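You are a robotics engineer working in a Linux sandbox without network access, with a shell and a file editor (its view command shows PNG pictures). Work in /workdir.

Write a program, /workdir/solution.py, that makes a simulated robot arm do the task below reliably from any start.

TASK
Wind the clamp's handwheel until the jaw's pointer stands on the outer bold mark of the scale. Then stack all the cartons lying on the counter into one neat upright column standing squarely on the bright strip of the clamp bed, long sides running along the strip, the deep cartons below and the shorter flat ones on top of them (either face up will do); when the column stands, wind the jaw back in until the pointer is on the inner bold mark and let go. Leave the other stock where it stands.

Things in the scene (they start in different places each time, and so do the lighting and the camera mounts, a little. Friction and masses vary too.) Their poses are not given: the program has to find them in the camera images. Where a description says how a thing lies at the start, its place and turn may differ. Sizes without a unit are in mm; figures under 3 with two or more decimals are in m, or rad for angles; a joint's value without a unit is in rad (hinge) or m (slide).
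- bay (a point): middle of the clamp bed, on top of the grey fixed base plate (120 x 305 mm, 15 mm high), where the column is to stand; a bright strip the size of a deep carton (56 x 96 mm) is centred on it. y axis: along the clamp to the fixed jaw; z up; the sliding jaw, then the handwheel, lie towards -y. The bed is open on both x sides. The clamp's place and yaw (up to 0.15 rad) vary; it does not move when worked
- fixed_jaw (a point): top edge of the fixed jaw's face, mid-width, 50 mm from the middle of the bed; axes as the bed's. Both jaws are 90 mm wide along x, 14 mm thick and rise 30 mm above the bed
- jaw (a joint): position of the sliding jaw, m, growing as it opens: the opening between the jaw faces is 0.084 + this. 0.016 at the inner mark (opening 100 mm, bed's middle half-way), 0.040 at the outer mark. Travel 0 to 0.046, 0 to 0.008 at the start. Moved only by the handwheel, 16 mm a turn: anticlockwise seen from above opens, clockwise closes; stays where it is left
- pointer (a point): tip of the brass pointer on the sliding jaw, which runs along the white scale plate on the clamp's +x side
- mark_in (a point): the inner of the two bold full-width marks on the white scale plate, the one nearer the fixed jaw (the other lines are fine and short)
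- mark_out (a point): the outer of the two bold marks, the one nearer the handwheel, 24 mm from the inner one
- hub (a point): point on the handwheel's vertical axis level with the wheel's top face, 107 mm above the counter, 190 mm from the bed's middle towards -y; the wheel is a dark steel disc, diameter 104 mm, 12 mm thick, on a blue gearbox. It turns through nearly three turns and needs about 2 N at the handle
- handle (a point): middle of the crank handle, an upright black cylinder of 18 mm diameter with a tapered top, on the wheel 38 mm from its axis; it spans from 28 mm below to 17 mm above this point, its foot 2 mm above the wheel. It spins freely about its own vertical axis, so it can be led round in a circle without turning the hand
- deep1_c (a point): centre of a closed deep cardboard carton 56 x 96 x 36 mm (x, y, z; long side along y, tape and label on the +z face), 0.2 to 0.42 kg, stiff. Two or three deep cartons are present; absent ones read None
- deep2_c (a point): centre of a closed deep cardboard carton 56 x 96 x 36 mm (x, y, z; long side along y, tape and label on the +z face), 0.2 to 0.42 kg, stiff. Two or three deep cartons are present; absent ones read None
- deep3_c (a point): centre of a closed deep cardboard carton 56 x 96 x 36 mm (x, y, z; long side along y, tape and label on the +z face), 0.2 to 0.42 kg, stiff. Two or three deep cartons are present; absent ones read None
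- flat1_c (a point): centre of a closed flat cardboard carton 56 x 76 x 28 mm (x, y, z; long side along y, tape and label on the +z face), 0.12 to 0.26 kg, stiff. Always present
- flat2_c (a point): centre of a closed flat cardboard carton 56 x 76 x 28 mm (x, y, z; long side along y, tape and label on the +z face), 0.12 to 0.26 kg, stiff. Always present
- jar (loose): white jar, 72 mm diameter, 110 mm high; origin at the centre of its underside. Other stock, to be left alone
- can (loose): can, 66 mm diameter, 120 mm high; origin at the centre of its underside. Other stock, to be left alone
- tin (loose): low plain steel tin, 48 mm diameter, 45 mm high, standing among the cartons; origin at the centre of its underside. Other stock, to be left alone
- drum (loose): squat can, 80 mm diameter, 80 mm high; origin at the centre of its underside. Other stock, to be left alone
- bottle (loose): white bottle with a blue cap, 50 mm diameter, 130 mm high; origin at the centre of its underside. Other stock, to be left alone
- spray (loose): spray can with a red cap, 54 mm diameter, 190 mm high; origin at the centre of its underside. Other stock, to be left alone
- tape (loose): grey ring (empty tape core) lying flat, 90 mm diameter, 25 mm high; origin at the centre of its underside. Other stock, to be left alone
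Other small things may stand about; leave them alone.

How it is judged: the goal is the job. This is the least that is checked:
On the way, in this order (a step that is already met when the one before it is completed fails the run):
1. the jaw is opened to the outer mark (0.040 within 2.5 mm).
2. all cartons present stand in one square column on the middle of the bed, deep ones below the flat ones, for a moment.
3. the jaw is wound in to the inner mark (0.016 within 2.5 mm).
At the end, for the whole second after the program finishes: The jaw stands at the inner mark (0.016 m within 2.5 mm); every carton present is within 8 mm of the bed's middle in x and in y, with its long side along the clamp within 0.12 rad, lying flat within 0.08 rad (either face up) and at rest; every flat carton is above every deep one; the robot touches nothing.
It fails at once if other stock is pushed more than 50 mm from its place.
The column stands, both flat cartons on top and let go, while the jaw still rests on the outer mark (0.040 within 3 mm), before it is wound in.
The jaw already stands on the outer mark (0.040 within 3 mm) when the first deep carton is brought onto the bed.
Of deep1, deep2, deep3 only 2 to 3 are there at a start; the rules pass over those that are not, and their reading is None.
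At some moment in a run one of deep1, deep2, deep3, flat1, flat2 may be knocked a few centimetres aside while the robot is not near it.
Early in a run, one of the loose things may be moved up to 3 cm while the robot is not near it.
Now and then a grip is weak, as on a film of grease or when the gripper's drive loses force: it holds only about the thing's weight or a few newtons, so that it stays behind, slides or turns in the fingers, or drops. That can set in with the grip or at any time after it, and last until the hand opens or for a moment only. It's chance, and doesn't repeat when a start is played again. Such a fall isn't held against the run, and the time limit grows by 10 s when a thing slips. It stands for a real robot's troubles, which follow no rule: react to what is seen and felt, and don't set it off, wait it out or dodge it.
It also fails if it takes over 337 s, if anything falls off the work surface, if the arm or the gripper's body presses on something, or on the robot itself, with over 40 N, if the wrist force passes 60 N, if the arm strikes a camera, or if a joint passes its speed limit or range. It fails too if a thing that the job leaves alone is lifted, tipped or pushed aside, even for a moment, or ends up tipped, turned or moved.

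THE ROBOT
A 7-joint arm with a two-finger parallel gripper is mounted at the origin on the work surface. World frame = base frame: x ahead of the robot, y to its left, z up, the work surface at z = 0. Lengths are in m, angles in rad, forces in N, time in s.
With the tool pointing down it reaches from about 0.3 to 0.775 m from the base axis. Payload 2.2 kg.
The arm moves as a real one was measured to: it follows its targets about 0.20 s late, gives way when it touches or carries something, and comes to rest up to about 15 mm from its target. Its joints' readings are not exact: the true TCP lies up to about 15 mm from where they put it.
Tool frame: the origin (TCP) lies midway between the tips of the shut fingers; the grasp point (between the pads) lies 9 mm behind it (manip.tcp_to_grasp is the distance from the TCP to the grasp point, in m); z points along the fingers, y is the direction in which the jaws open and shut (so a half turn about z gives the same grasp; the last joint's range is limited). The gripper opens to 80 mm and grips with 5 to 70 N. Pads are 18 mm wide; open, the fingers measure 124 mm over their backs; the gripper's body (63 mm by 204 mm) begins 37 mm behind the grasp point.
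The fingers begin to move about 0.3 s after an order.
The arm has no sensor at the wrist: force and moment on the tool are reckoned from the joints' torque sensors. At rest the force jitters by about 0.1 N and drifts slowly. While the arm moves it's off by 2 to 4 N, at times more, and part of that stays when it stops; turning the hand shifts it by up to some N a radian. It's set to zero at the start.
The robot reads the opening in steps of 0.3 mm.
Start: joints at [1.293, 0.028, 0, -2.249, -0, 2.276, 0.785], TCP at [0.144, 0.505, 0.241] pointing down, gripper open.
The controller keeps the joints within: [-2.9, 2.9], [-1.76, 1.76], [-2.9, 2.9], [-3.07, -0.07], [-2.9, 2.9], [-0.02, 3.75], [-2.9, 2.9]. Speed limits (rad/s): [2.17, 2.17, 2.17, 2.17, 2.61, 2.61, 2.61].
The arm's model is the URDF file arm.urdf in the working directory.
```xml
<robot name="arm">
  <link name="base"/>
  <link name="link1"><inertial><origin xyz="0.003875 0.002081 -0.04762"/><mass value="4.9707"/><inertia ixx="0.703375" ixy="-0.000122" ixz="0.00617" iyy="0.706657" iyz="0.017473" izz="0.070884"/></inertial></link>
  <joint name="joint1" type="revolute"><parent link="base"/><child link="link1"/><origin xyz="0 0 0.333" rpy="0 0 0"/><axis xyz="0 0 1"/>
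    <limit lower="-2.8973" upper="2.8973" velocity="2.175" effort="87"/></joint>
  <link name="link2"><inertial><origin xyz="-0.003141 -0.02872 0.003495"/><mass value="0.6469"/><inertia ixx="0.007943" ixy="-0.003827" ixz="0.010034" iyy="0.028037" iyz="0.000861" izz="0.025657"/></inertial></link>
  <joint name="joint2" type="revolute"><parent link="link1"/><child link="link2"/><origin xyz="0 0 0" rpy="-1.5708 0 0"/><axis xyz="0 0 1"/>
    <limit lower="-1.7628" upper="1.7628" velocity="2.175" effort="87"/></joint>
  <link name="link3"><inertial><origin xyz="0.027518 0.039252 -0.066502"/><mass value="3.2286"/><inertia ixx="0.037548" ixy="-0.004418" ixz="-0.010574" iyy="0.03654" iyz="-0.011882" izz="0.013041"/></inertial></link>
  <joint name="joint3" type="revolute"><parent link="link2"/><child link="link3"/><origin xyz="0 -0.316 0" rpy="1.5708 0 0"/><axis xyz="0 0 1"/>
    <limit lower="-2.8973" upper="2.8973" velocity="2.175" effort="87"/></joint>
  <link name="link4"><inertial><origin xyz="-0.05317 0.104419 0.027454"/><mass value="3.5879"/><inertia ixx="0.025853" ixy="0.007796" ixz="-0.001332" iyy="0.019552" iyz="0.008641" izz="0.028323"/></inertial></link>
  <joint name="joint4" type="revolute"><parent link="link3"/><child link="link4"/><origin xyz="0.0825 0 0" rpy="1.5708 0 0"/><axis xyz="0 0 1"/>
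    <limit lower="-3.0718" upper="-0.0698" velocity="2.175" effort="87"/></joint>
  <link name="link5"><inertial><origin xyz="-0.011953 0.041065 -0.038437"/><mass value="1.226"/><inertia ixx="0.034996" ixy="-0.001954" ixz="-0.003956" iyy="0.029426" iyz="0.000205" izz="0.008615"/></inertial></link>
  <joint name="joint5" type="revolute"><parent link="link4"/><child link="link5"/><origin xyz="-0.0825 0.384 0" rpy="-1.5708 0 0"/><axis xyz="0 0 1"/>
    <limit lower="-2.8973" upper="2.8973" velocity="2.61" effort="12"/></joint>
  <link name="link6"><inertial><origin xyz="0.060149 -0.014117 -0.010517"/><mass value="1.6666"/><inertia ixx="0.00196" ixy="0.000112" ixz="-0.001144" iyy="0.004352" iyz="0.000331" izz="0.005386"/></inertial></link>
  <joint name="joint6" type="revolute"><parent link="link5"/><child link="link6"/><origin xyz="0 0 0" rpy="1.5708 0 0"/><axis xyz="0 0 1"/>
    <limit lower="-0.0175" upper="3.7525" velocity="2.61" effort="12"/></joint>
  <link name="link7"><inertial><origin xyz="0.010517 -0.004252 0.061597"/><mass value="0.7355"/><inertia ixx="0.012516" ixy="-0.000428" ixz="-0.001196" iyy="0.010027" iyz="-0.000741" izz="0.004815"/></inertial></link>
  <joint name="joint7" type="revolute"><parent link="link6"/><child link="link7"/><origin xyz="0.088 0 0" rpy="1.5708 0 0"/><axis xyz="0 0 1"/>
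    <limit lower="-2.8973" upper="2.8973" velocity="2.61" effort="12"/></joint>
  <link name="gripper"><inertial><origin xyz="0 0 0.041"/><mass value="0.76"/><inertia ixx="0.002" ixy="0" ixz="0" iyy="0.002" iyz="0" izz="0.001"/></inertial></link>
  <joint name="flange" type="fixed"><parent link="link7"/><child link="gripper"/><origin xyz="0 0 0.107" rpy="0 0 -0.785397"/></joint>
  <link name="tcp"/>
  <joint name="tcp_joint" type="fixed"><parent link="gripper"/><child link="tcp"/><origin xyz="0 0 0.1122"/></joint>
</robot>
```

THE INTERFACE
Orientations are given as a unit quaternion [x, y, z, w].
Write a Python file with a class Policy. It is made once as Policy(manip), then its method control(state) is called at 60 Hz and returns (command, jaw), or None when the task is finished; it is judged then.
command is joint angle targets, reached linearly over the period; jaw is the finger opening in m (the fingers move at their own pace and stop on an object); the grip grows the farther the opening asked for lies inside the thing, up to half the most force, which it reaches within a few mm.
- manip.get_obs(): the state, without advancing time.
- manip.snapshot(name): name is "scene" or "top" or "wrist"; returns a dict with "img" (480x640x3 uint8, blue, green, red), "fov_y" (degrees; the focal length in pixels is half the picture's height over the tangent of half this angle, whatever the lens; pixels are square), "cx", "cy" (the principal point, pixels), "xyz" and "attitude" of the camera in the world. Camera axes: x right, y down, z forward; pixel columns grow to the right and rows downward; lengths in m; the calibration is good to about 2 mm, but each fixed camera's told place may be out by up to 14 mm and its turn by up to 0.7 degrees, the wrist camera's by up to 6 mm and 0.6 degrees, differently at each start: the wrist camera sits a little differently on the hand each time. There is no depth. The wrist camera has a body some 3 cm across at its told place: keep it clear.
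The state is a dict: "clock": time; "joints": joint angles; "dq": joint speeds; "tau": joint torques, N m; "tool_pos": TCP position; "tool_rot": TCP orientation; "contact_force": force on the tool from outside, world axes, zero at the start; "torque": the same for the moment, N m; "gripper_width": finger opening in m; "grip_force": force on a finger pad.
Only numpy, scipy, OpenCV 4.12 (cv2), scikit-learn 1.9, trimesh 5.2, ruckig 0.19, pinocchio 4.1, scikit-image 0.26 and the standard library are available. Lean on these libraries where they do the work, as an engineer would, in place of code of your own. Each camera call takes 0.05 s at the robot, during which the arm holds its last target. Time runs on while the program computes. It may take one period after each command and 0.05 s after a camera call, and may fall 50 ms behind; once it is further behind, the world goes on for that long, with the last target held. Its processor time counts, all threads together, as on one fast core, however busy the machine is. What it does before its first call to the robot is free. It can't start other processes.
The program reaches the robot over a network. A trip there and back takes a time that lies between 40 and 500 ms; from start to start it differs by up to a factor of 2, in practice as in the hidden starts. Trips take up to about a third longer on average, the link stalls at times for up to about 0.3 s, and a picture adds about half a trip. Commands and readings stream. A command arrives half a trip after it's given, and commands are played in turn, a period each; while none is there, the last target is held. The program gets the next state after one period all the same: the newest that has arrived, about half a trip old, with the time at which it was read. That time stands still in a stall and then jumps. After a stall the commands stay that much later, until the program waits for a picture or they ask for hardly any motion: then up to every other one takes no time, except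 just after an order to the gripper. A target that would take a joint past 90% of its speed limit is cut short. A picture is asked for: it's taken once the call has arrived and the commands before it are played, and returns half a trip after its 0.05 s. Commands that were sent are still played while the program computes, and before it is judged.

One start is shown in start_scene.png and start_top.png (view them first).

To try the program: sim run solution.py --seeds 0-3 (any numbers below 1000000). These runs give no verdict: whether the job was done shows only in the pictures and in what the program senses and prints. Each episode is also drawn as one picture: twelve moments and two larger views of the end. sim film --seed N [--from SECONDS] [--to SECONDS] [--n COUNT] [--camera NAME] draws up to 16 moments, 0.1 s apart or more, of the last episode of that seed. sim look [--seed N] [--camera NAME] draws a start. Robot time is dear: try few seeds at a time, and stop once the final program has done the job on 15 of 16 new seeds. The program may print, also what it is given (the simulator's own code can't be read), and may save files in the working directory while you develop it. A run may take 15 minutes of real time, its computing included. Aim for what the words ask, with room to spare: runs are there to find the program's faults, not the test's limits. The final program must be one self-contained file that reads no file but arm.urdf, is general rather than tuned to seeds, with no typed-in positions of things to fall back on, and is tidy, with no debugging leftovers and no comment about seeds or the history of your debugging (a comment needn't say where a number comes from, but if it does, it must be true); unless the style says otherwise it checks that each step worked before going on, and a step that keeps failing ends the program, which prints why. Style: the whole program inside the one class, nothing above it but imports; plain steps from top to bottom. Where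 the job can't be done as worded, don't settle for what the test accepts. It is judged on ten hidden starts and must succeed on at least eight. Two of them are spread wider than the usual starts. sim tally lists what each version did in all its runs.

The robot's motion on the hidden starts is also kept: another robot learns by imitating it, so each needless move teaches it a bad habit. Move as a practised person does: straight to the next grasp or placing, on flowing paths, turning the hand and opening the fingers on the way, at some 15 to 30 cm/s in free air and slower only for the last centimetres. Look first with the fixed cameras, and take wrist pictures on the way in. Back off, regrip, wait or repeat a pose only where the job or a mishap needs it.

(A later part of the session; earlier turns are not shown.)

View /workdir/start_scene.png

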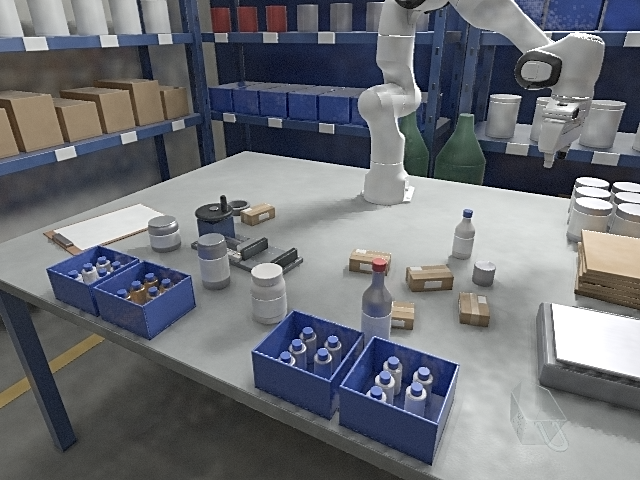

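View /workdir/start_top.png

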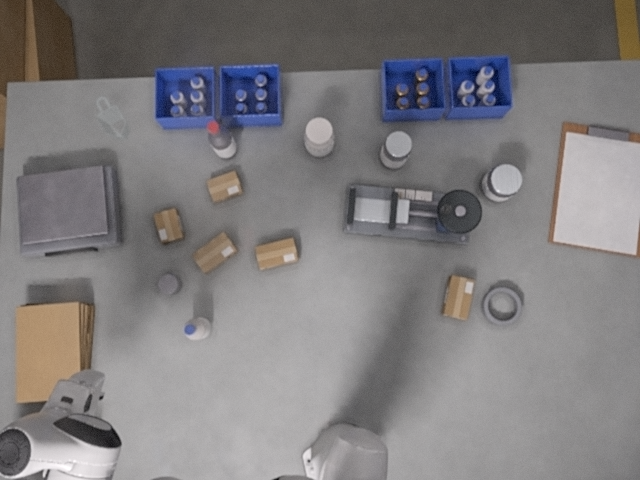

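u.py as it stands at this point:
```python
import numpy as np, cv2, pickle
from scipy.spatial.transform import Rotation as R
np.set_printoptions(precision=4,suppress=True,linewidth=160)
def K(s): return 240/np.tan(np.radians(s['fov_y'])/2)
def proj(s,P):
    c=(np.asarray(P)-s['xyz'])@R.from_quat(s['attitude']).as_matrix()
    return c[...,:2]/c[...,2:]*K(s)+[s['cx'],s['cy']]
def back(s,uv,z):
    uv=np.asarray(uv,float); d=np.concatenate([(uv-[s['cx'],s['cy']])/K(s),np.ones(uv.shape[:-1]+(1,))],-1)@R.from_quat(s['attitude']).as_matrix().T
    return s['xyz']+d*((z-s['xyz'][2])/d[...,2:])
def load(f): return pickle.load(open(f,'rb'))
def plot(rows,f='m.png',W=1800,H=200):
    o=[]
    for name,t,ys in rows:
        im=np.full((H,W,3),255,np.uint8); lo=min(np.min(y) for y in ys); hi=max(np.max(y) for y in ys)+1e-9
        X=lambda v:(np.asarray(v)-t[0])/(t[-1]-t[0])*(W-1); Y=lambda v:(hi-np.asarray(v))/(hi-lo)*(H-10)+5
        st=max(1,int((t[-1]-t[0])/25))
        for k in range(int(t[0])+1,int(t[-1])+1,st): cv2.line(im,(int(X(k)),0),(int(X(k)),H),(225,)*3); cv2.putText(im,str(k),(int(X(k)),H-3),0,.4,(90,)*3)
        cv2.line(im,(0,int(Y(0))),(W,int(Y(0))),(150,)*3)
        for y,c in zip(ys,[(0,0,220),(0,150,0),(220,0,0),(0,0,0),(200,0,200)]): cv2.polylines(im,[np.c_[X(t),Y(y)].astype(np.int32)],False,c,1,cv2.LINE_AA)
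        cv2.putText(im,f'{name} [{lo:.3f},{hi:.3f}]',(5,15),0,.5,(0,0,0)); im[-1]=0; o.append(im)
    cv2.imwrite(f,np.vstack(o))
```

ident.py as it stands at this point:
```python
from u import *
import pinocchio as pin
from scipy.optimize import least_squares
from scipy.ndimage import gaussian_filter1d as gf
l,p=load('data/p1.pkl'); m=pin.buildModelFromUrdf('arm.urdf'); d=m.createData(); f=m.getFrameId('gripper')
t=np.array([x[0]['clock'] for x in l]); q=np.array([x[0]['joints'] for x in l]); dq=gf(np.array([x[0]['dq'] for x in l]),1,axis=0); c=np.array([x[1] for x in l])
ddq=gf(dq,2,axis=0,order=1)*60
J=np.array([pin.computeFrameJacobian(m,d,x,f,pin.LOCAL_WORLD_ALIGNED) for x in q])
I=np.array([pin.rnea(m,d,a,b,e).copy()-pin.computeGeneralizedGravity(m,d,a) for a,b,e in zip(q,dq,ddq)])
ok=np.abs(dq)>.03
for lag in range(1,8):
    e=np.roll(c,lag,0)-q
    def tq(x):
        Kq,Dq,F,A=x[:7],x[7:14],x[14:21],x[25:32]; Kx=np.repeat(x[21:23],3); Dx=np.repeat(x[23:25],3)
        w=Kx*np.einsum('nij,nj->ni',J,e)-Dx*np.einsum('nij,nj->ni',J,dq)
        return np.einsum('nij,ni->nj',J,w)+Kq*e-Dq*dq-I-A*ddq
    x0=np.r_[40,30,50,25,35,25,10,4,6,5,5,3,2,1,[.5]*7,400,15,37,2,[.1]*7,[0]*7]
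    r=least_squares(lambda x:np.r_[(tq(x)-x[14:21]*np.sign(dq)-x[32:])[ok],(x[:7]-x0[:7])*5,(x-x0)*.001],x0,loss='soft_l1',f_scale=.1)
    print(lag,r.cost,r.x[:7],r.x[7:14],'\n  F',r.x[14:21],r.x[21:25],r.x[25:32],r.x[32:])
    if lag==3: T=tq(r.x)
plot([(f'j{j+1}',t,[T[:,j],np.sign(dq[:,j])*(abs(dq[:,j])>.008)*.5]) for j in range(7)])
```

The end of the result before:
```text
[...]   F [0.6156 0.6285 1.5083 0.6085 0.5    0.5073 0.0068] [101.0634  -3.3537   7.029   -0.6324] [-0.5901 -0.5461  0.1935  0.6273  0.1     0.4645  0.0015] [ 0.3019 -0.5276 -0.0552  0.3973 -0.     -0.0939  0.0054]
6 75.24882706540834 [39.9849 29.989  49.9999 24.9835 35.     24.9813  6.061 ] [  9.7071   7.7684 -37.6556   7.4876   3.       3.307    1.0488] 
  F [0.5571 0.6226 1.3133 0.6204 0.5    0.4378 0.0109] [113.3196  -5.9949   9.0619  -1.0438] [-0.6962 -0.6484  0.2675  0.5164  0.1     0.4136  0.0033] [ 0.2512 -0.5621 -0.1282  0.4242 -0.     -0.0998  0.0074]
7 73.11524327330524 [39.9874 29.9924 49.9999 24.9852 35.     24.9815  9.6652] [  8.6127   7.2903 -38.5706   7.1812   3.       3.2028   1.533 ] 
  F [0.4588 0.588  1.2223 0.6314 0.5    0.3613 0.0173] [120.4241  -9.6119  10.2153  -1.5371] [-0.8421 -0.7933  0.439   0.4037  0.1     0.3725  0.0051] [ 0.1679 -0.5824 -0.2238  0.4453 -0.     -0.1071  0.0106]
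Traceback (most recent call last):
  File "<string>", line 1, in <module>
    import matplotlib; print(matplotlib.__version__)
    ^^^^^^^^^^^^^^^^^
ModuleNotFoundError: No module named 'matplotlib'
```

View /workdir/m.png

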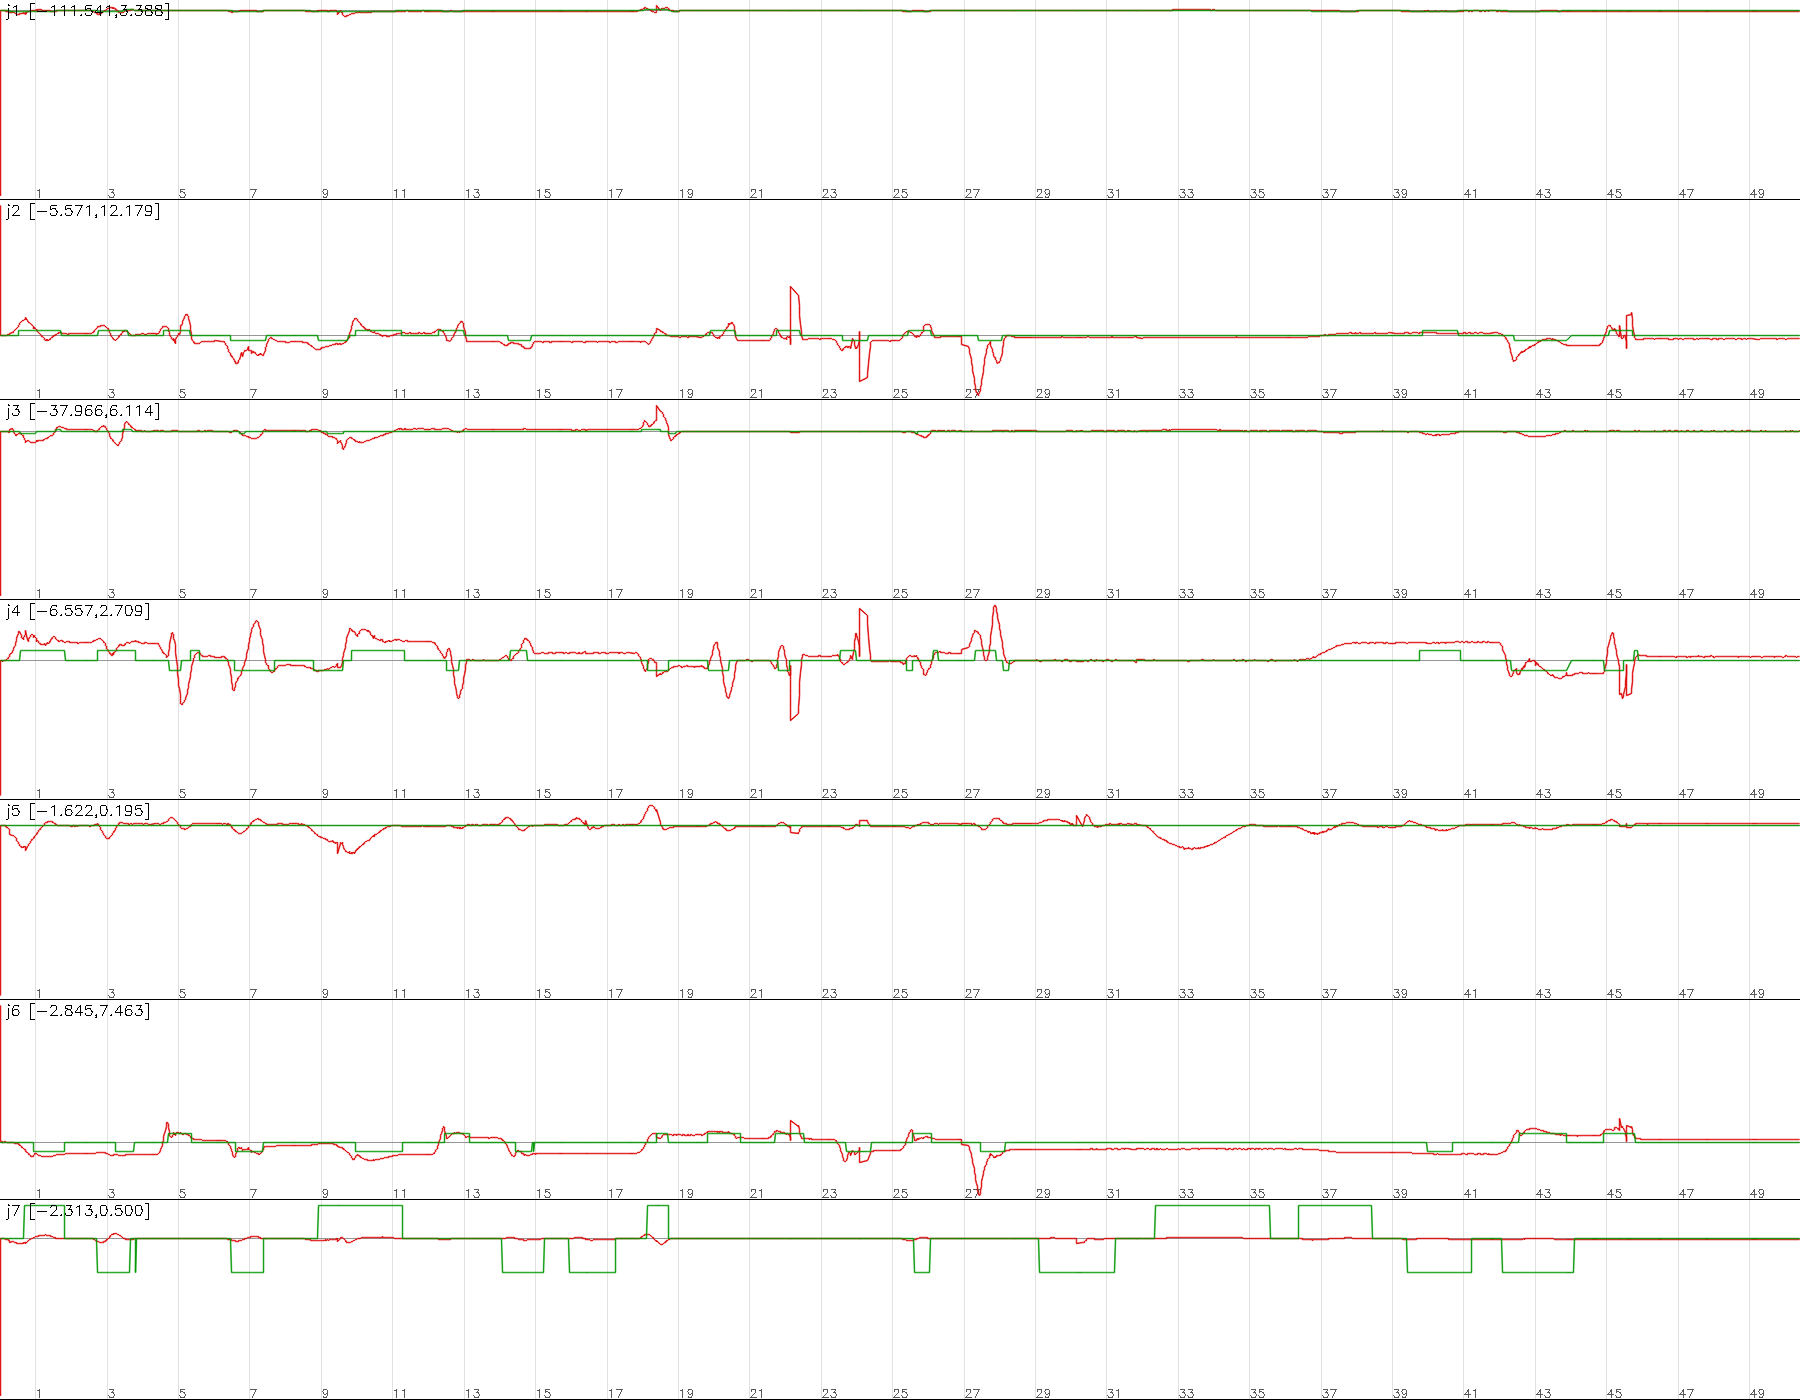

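```bash
cd /workdir; cat > ident2.py <<'E'
from u import *
import pinocchio as pin
from scipy.optimize import least_squares
l,p=load('data/p1.pkl'); m=pin.buildModelFromUrdf('arm.urdf'); d=m.createData()
t=np.array([x[0]['clock'] for x in l]); q=np.array([x[0]['joints'] for x in l]); c=np.array([x[1] for x in l])
I=[np.searchsorted(t,x['st']['clock']-.06)-1 for x in p[:20]]
for fr in ['gripper','tcp']:
  f=m.getFrameId(fr)
  J=np.array([pin.computeFrameJacobian(m,d,q[i],f,pin.LOCAL_WORLD_ALIGNED) for i in I]); e=np.array([c[i]-q[i] for i in I]); mv=np.array([q[i]-q[i-58] for i in I]); s=np.sign(mv)*(abs(mv)>3e-4)
  def tq(x): return np.einsum('nij,ni->nj',J,np.repeat(x[7:9],3)*np.einsum('nij,nj->ni',J,e))+x[:7]*e
  x0=np.r_[40,30,50,25,35,25,10,400,15,[.5]*7,[0]*7]
  r=least_squares(lambda x:np.r_[(tq(x)-x[9:16]*s-x[16:])[s!=0],(x-x0)[:7],(x-x0)*1e-5],x0); print(fr,r.cost,r.x)
  if fr=='gripper':
    for kx in (400,750):
      x0[7]=kx; print(np.c_[tq(x0).round(2),s])
F=np.array([x[0]['contact_force'] for x in l]); P=np.array([x[0]['tool_pos'] for x in l]); D=np.array([x[2] for x in l])
k=slice(60,1900)
plot([('F',t[k],F[k].T)]+[(f'e{j}',t[k],[(np.roll(c,14,0)-q)[k,j]]) for j in (0,1,3,5,6)]+[('p',t[k],(P-np.roll(D[:,:3],14,0))[k].T)])
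print(np.sort(np.diff(t))[-40:])
E
python ident2.py
```

View /workdir/m.png

```bash
cd /workdir; python -c "
from u import *
l,p=load('data/p1.pkl')
g=lambda im:(255*(im/255.)**.7).astype(np.uint8)
cv2.imwrite('m0.png',np.vstack([cv2.resize(g(p[5]['img'][20:]),None,fx=3,fy=3,interpolation=cv2.INTER_CUBIC),cv2.resize(g(load('data/s1.pkl')['wrist']['img'][360:]),None,fx=3,fy=3,interpolation=cv2.INTER_CUBIC),cv2.resize(g(load('data/s2.pkl')['wrist']['img'][360:]),None,fx=3,fy=3,interpolation=cv2.INTER_CUBIC)]))"
```

View /workdir/m0.png

```text
gripper 1.173532735964155 [ 39.9968  29.976   49.9988  24.9591  35.      24.9835   9.9996 -69.6419  -4.0907   0.1258   0.211    0.0462   0.2992   0.5      0.3407   0.0954  -0.0526
  -0.0294   0.058   -0.0894  -0.      -0.1942  -0.009 ]
[[ 0.35 -0.2   0.79  1.53  0.17 -0.54  0.35 -1.    1.    1.    1.    0.   -1.    1.  ]
 [ 0.61 -0.31  0.55  1.45 -0.15 -0.59 -0.44 -1.    1.    1.    1.   -0.   -1.   -1.  ]
 [ 0.61 -2.07  0.53  1.32 -0.19  0.54 -0.43  0.    1.   -0.    1.   -0.    1.   -0.  ]
 [ 0.48 -1.27  0.66 -0.1  -0.14 -0.24 -0.44 -1.   -1.    0.   -1.   -0.   -1.   -1.  ]
 [-0.28 -0.21  0.54  1.53  0.16 -0.57  0.36 -1.    1.    0.    1.   -0.   -1.    1.  ]
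 [-0.23 -1.9   0.65  0.96 -0.08  0.62 -0.36 -1.    1.    0.   -1.   -0.    1.    0.  ]
 [-0.3  -1.83  0.54  1.09 -0.11 -0.6  -0.44 -0.   -1.   -0.    1.    0.   -1.   -1.  ]
 [-0.31 -1.84  0.52  1.09 -0.11 -0.6  -0.43 -0.    0.    0.    0.   -0.   -0.   -1.  ]
 [-0.33 -0.33 -0.36 -0.17  0.07  0.57  0.25  1.    1.   -1.   -1.    0.    1.    1.  ]
 [-0.33 -1.71 -0.36  0.87  0.09  0.57  0.25 -0.    1.    0.   -1.   -0.    1.    0.  ]
 [-0.33 -1.47 -0.35  1.17  0.11  0.57  0.25  0.    1.   -0.    0.   -0.    1.   -0.  ]
 [-0.33 -1.   -0.36  0.01  0.1  -0.61  0.25 -0.   -1.   -0.   -0.    0.   -1.   -0.  ]
 [ 0.54 -1.03  0.52  1.27 -0.19  0.56 -0.43 -1.    1.    0.    1.    0.    1.   -1.  ]
 [ 0.54 -0.2   0.53 -0.2  -0.15 -0.61 -0.43 -0.   -1.    0.    1.    0.   -1.    0.  ]
 [ 0.55 -0.25  0.54 -0.15 -0.15 -0.54 -0.44 -0.   -0.   -0.   -0.   -0.   -0.   -1.  ]
 [ 0.07 -0.25  0.11 -0.14  0.14 -0.54  0.35 -0.    0.    0.   -0.   -0.    0.    1.  ]
 [-0.61 -0.23 -0.39  1.51  0.13 -0.45  0.35 -1.    0.    0.   -0.   -0.   -0.    1.  ]
 [-0.31 -0.14 -0.09  1.46 -0.16 -0.57 -0.44 -1.    1.    0.    1.   -0.   -1.   -1.  ]
 [-0.36 -1.97  0.03 -0.3  -0.18  0.58 -0.44 -1.   -1.   -0.   -1.   -0.    1.   -1.  ]
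 [-0.35 -1.3   0.03  1.14 -0.19  0.58 -0.43  0.    1.   -0.    1.    0.    1.   -0.  ]]
[[ 0.9  -0.8   1.32  2.43  0.19 -0.27  0.35 -1.    1.    1.    1.    0.   -1.    1.  ]
 [ 0.86 -0.99  0.79  2.3  -0.13 -0.34 -0.44 -1.    1.    1.    1.   -0.   -1.   -1.  ]
 [ 0.86 -3.48  0.77  2.33 -0.19  0.77 -0.43  0.    1.   -0.    1.   -0.    1.   -0.  ]
 [ 0.7  -2.01  0.87  0.07 -0.12 -0.29 -0.44 -1.   -1.    0.   -1.   -0.   -1.   -1.  ]
 [-0.08 -0.86  0.73  2.37  0.17 -0.31  0.36 -1.    1.    0.    1.   -0.   -1.    1.  ]
 [-0.28 -3.09  0.59  1.75 -0.08  0.77 -0.36 -1.    1.    0.   -1.   -0.    1.    0.  ]
 [-0.45 -3.33  0.4   2.02 -0.12 -0.44 -0.44 -0.   -1.   -0.    1.    0.   -1.   -1.  ]
 [-0.48 -3.34  0.36  2.03 -0.12 -0.44 -0.43 -0.    0.    0.    0.   -0.   -0.   -1.  ]
 [-0.48 -0.33 -0.5  -0.24  0.06  0.54  0.25  1.    1.   -1.   -1.    0.    1.    1.  ]
 [-0.47 -2.79 -0.49  1.58  0.09  0.72  0.25 -0.    1.    0.   -1.   -0.    1.    0.  ]
 [-0.48 -2.48 -0.49  1.98  0.11  0.77  0.25  0.    1.   -0.    0.   -0.    1.   -0.  ]
 [-0.48 -1.75 -0.5   0.27  0.1  -0.59  0.25 -0.   -1.   -0.   -0.    0.   -1.   -0.  ]
 [ 0.76 -1.8   0.72  2.05 -0.19  0.76 -0.43 -1.    1.    0.    1.    0.    1.   -1.  ]
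 [ 0.76 -0.42  0.73 -0.21 -0.14 -0.64 -0.43 -0.   -1.    0.    1.    0.   -1.    0.  ]
 [ 0.77 -0.5   0.75 -0.12 -0.14 -0.57 -0.44 -0.   -0.   -0.   -0.   -0.   -0.   -1.  ]
 [ 0.29 -0.51  0.31 -0.11  0.15 -0.56  0.35 -0.    0.    0.   -0.   -0.    0.    1.  ]
 [-0.86 -0.85 -0.62  2.35  0.12 -0.2   0.35 -1.    0.    0.   -0.   -0.   -0.    1.  ]
 [-0.67 -0.73 -0.42  2.26 -0.18 -0.33 -0.44 -1.    1.    0.    1.   -0.   -1.   -1.  ]
 [-0.67 -2.8  -0.28 -0.27 -0.18  0.51 -0.44 -1.   -1.   -0.   -1.   -0.    1.   -1.  ]
 [-0.64 -2.12 -0.27  1.92 -0.17  0.78 -0.43  0.    1.   -0.    1.    0.    1.   -0.  ]]
tcp 1.2463827950712663 [ 39.9964  29.9735  49.9987  24.9566  35.      24.9842   9.9996 -25.7822  -4.1388   0.1151   0.2218   0.0762   0.3281   0.5      0.3334   0.0947  -0.0593
  -0.1306   0.0727  -0.0268  -0.      -0.1804  -0.0089]
[0.0333 0.0333 0.0333 0.0334 0.0583 0.0584 0.0667 0.075  0.0833 0.0917 0.1167 0.1167 0.125  0.125  0.1416 0.1416 0.1416 0.1416 0.1417 0.1417 0.1417 0.1417
 0.15   0.15   0.15   0.15   0.15   0.15   0.15   0.15   0.1583 0.1583 0.1583 0.1584 0.175  0.1916 0.2083 0.2166 0.2417 0.5   ]
```

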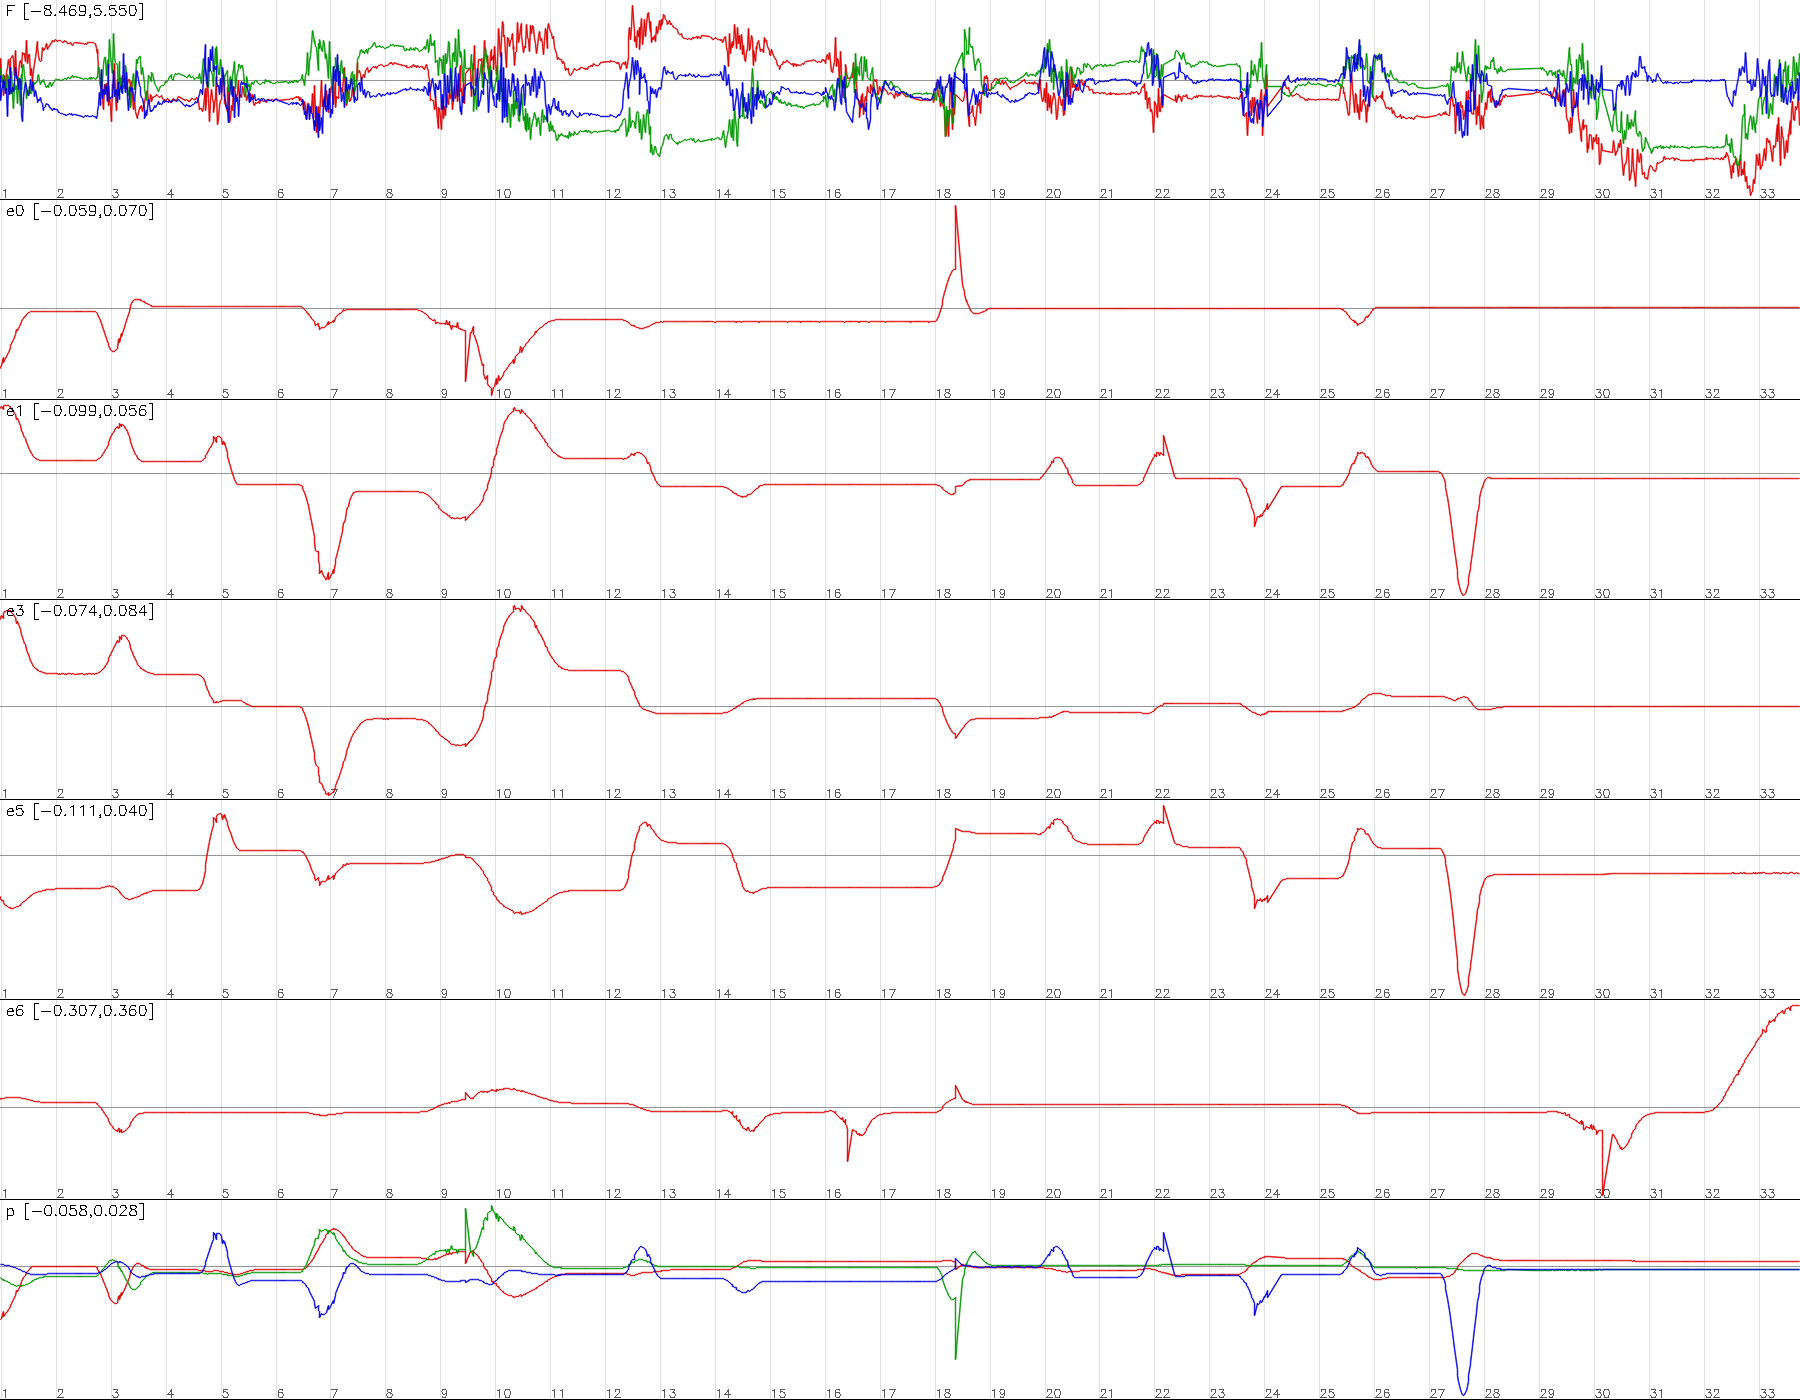

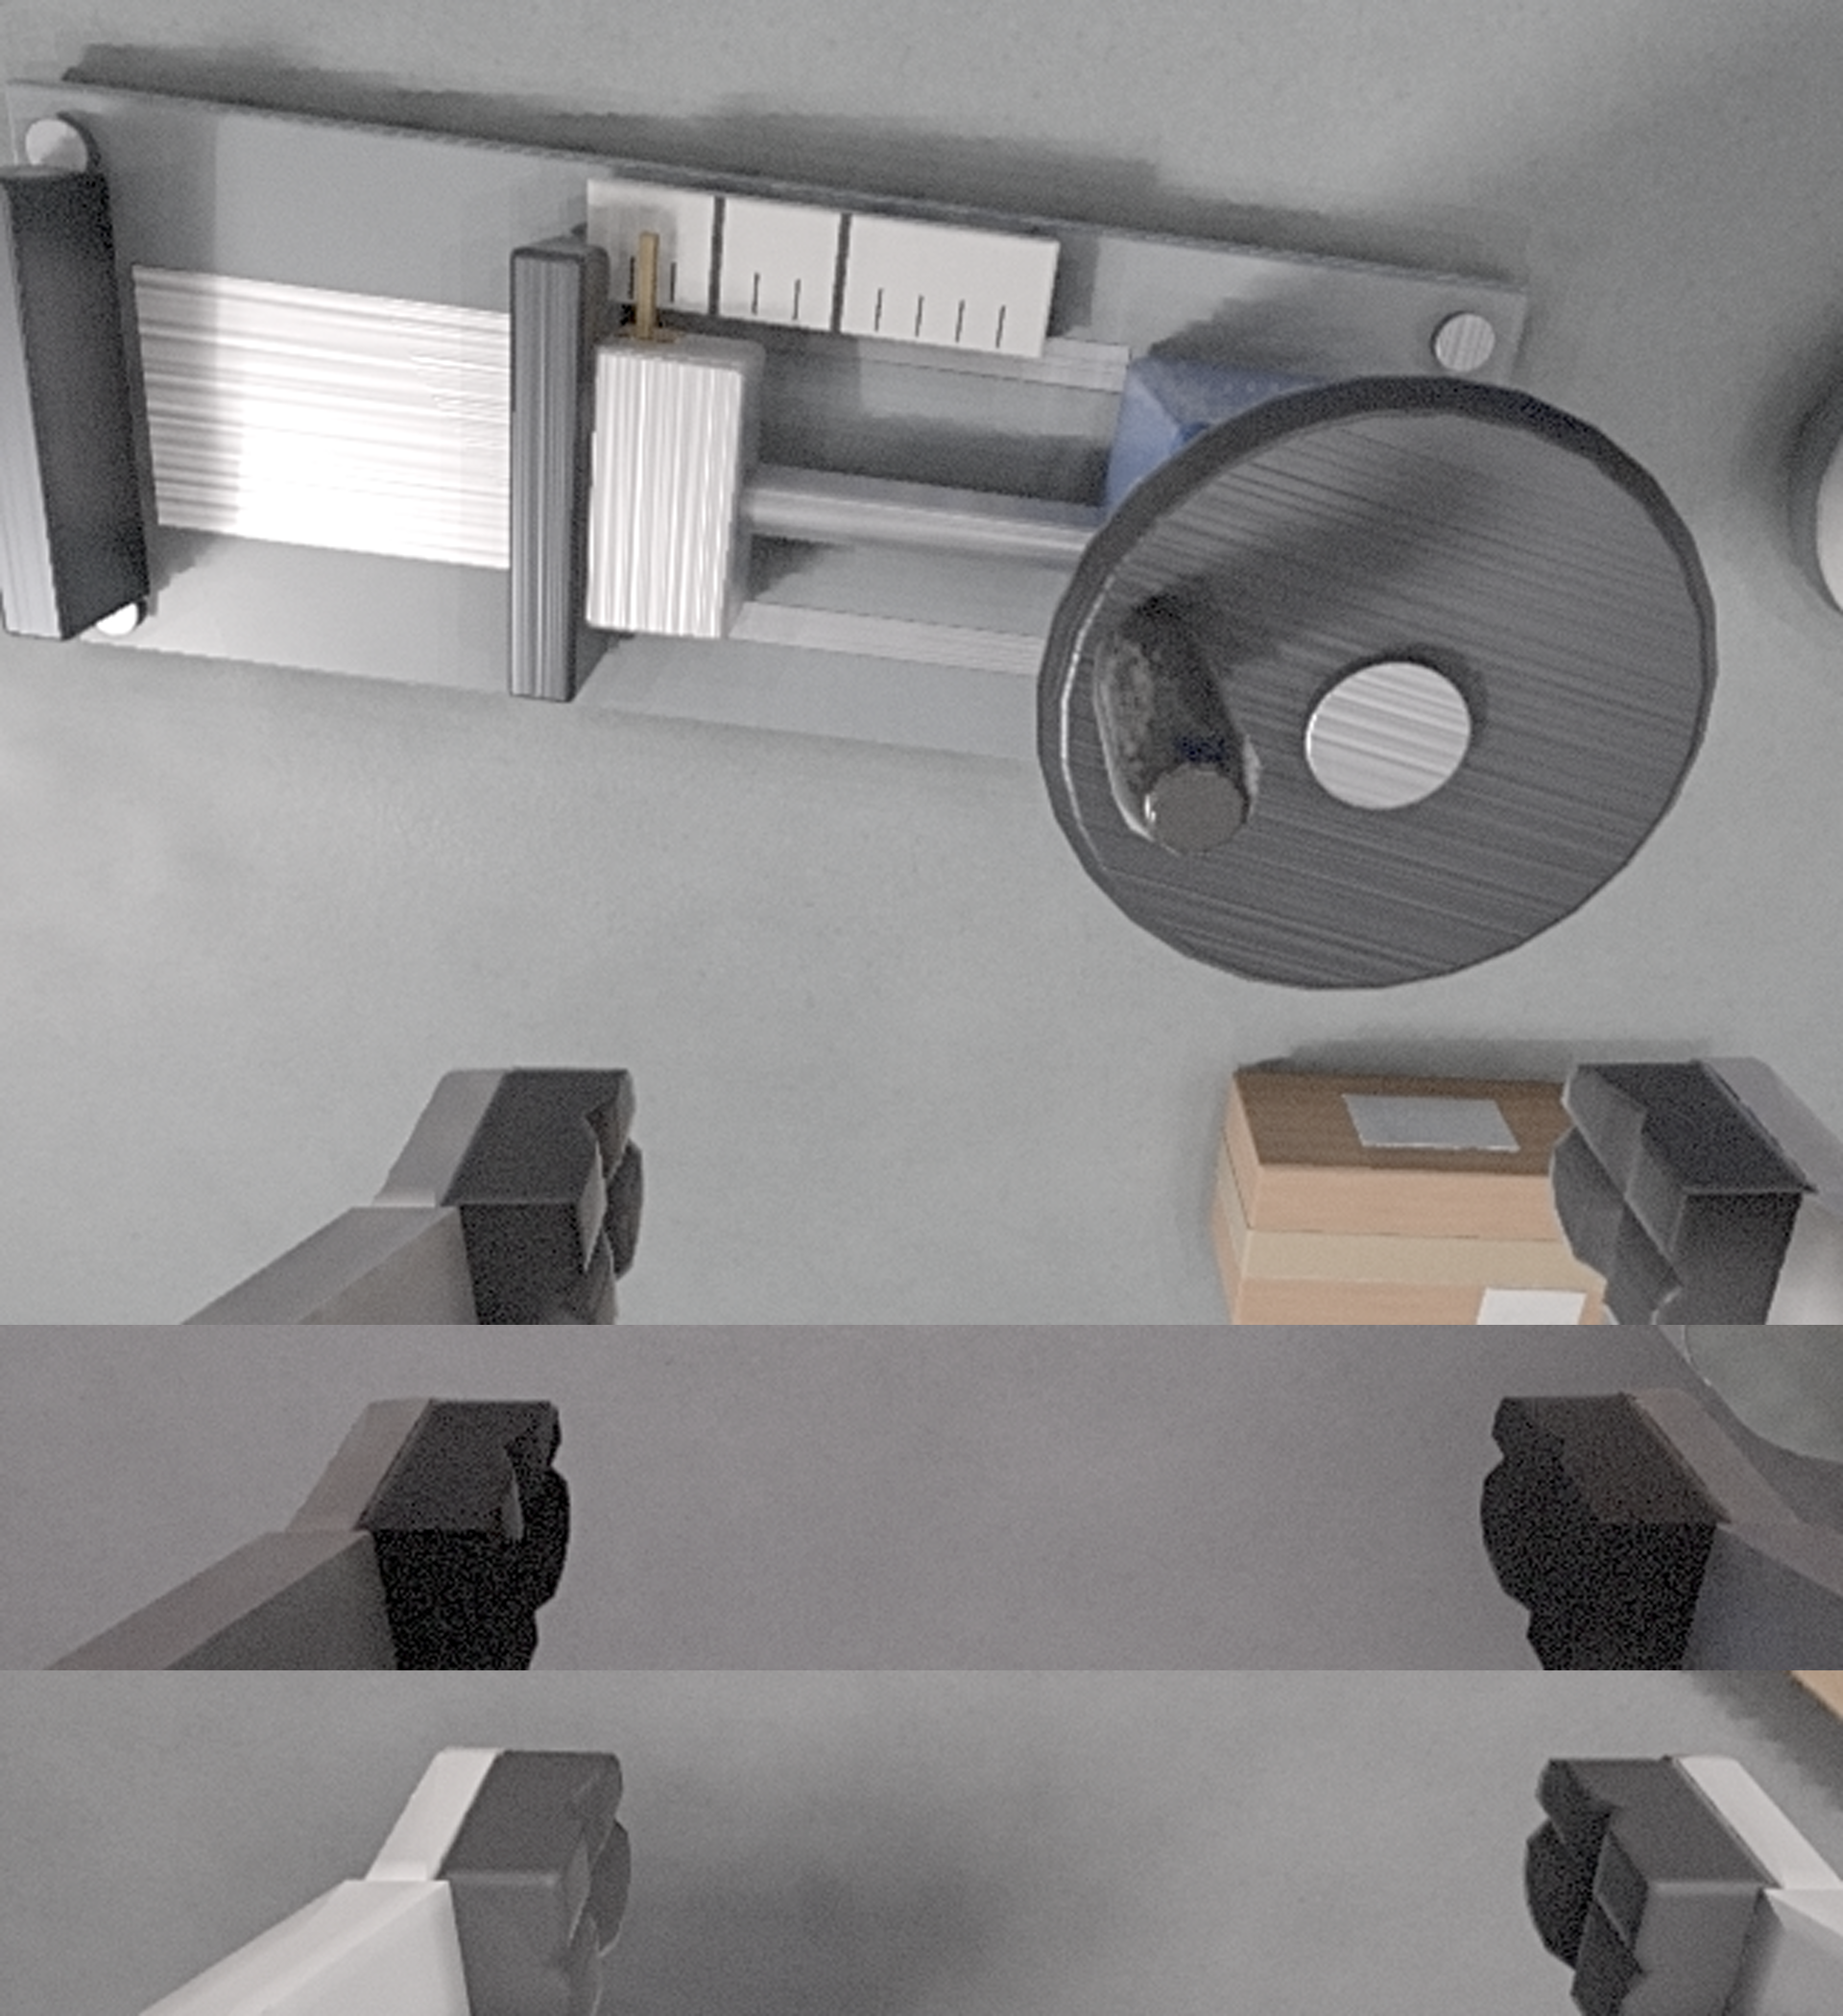

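```bash
cd /workdir; cat > tri.py <<'E'
from u import *
l,p=load('data/p1.pkl')
def tri(obs):
    A=np.zeros((3,3));b=np.zeros(3)
    for i,u,v in obs:
        s=p[i]; d=back(s,(u%640,v%480),0)-s['xyz']; d/=np.linalg.norm(d); M=np.eye(3)-np.outer(d,d); A+=M; b+=M@s['xyz']
    X=np.linalg.solve(A,b); return X,[np.round(proj(p[i],X)-(u%640,v%480)) for i,u,v in obs]
pts={'scale far out':[(4,1029,583),(5,1648,584),(6,413,1106),(7,1072,1167),(13,1066,352),(14,1484,306),(15,526,628),(16,899,592),(17,1568,598)],
'scale far in':[(4,1024,614),(5,1643,624),(6,392,1127),(7,1039,1166),(13,1034,351),(15,516,666),(16,939,597),(17,1566,639)],
'scale near out':[(4,902,563),(5,1484,562),(6,319,992),(7,1086,1022),(15,366,601),(16,890,743),(17,1403,594)],
'markout out':[(4,971,574),(5,1574,574),(7,1077,1105),(13,1073,297),(14,1549,304),(15,455,616),(16,895,668),(17,1494,597)],
'cap':[(4,1115,708),(5,1762,755),(6,421,1279),(7,988,1303),(17,1676,762)],
'handle':[(4,1070,711),(5,1696,780),(6,394,1261),(7,1012,1278),(14,1327,353),(16,1027,601),(17,1578,796)],
'block':[(4,933,689),(5,1531,721),(6,252,1132),(7,944,1077),(13,938,278),(14,1568,174),(15,399,758),(17,1466,748)],
'strip+':[(4,771,584),(5,1326,592),(14,1777,250),(15,197,626)],'strip-':[(4,772,657),(5,1334,682),(14,1783,163),(15,194,715)]}
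X={k:tri(v) for k,v in pts.items()}
c=(X['strip+'][0]+X['strip-'][0])/2; d=c-X['cap'][0]; a=np.arctan2(-d[0],d[1]); Rz=R.from_euler('z',a); o=c-Rz.apply([0,.048,.015]); print(o,a)
for k,(x,r) in X.items(): print(k,Rz.inv().apply(x-o),np.array(r).ravel())
E
python tri.py
```

```text
[ 0.6524 -0.0428  0.0205] -0.1458295032522693
scale far out [ 0.056  -0.1306  0.0267] [-4. -2. -3. -3. -1. -4. -2. -3. -4.  4. -8. -4.  4.  1. -2. -7. -7. -3.]
scale far in [ 0.035  -0.1316  0.0263] [-3. -2. -3. -3. -5. -1. -2. -1. -4.  5.  4.  1. -1. -8. -3. -4.]
scale near out [ 0.0549 -0.0445  0.0246] [-1. -2. -1. -1. -4. -2. -3. -2.  7.  4. -1. -7. -5. -2.]
markout out [ 0.0556 -0.0906  0.0263] [-3. -2. -4. -2. -1. -4. -5.  3. -8. -3.  3.  1. -2. -7. -9. -4.]
cap [ 0.     -0.1823  0.11  ] [-1. -3.  2.  0. -0.  1. -2.  2. -3. -1.]
handle [ 0.006  -0.1439  0.1501] [ -5.  -4.  -5.  -2.  -2.  -1.  -2.   1. -20.  -2.  -6. -14. -11.  -0.]
block [-0.0263 -0.0758  0.0355] [ -4.  -2.  -3.  -3.  -0.  -2.  -2.  -4.  -5.   3. -11.  -3.   2.   1.  -3.  -4.]
strip+ [0.0265 0.0489 0.0146] [-4. -3. -8. -1. -8. -4.  2.  1.]
strip- [-0.0265  0.0471  0.0154] [-3. -2. -5. -0. -6. -3.  2.  1.]
```

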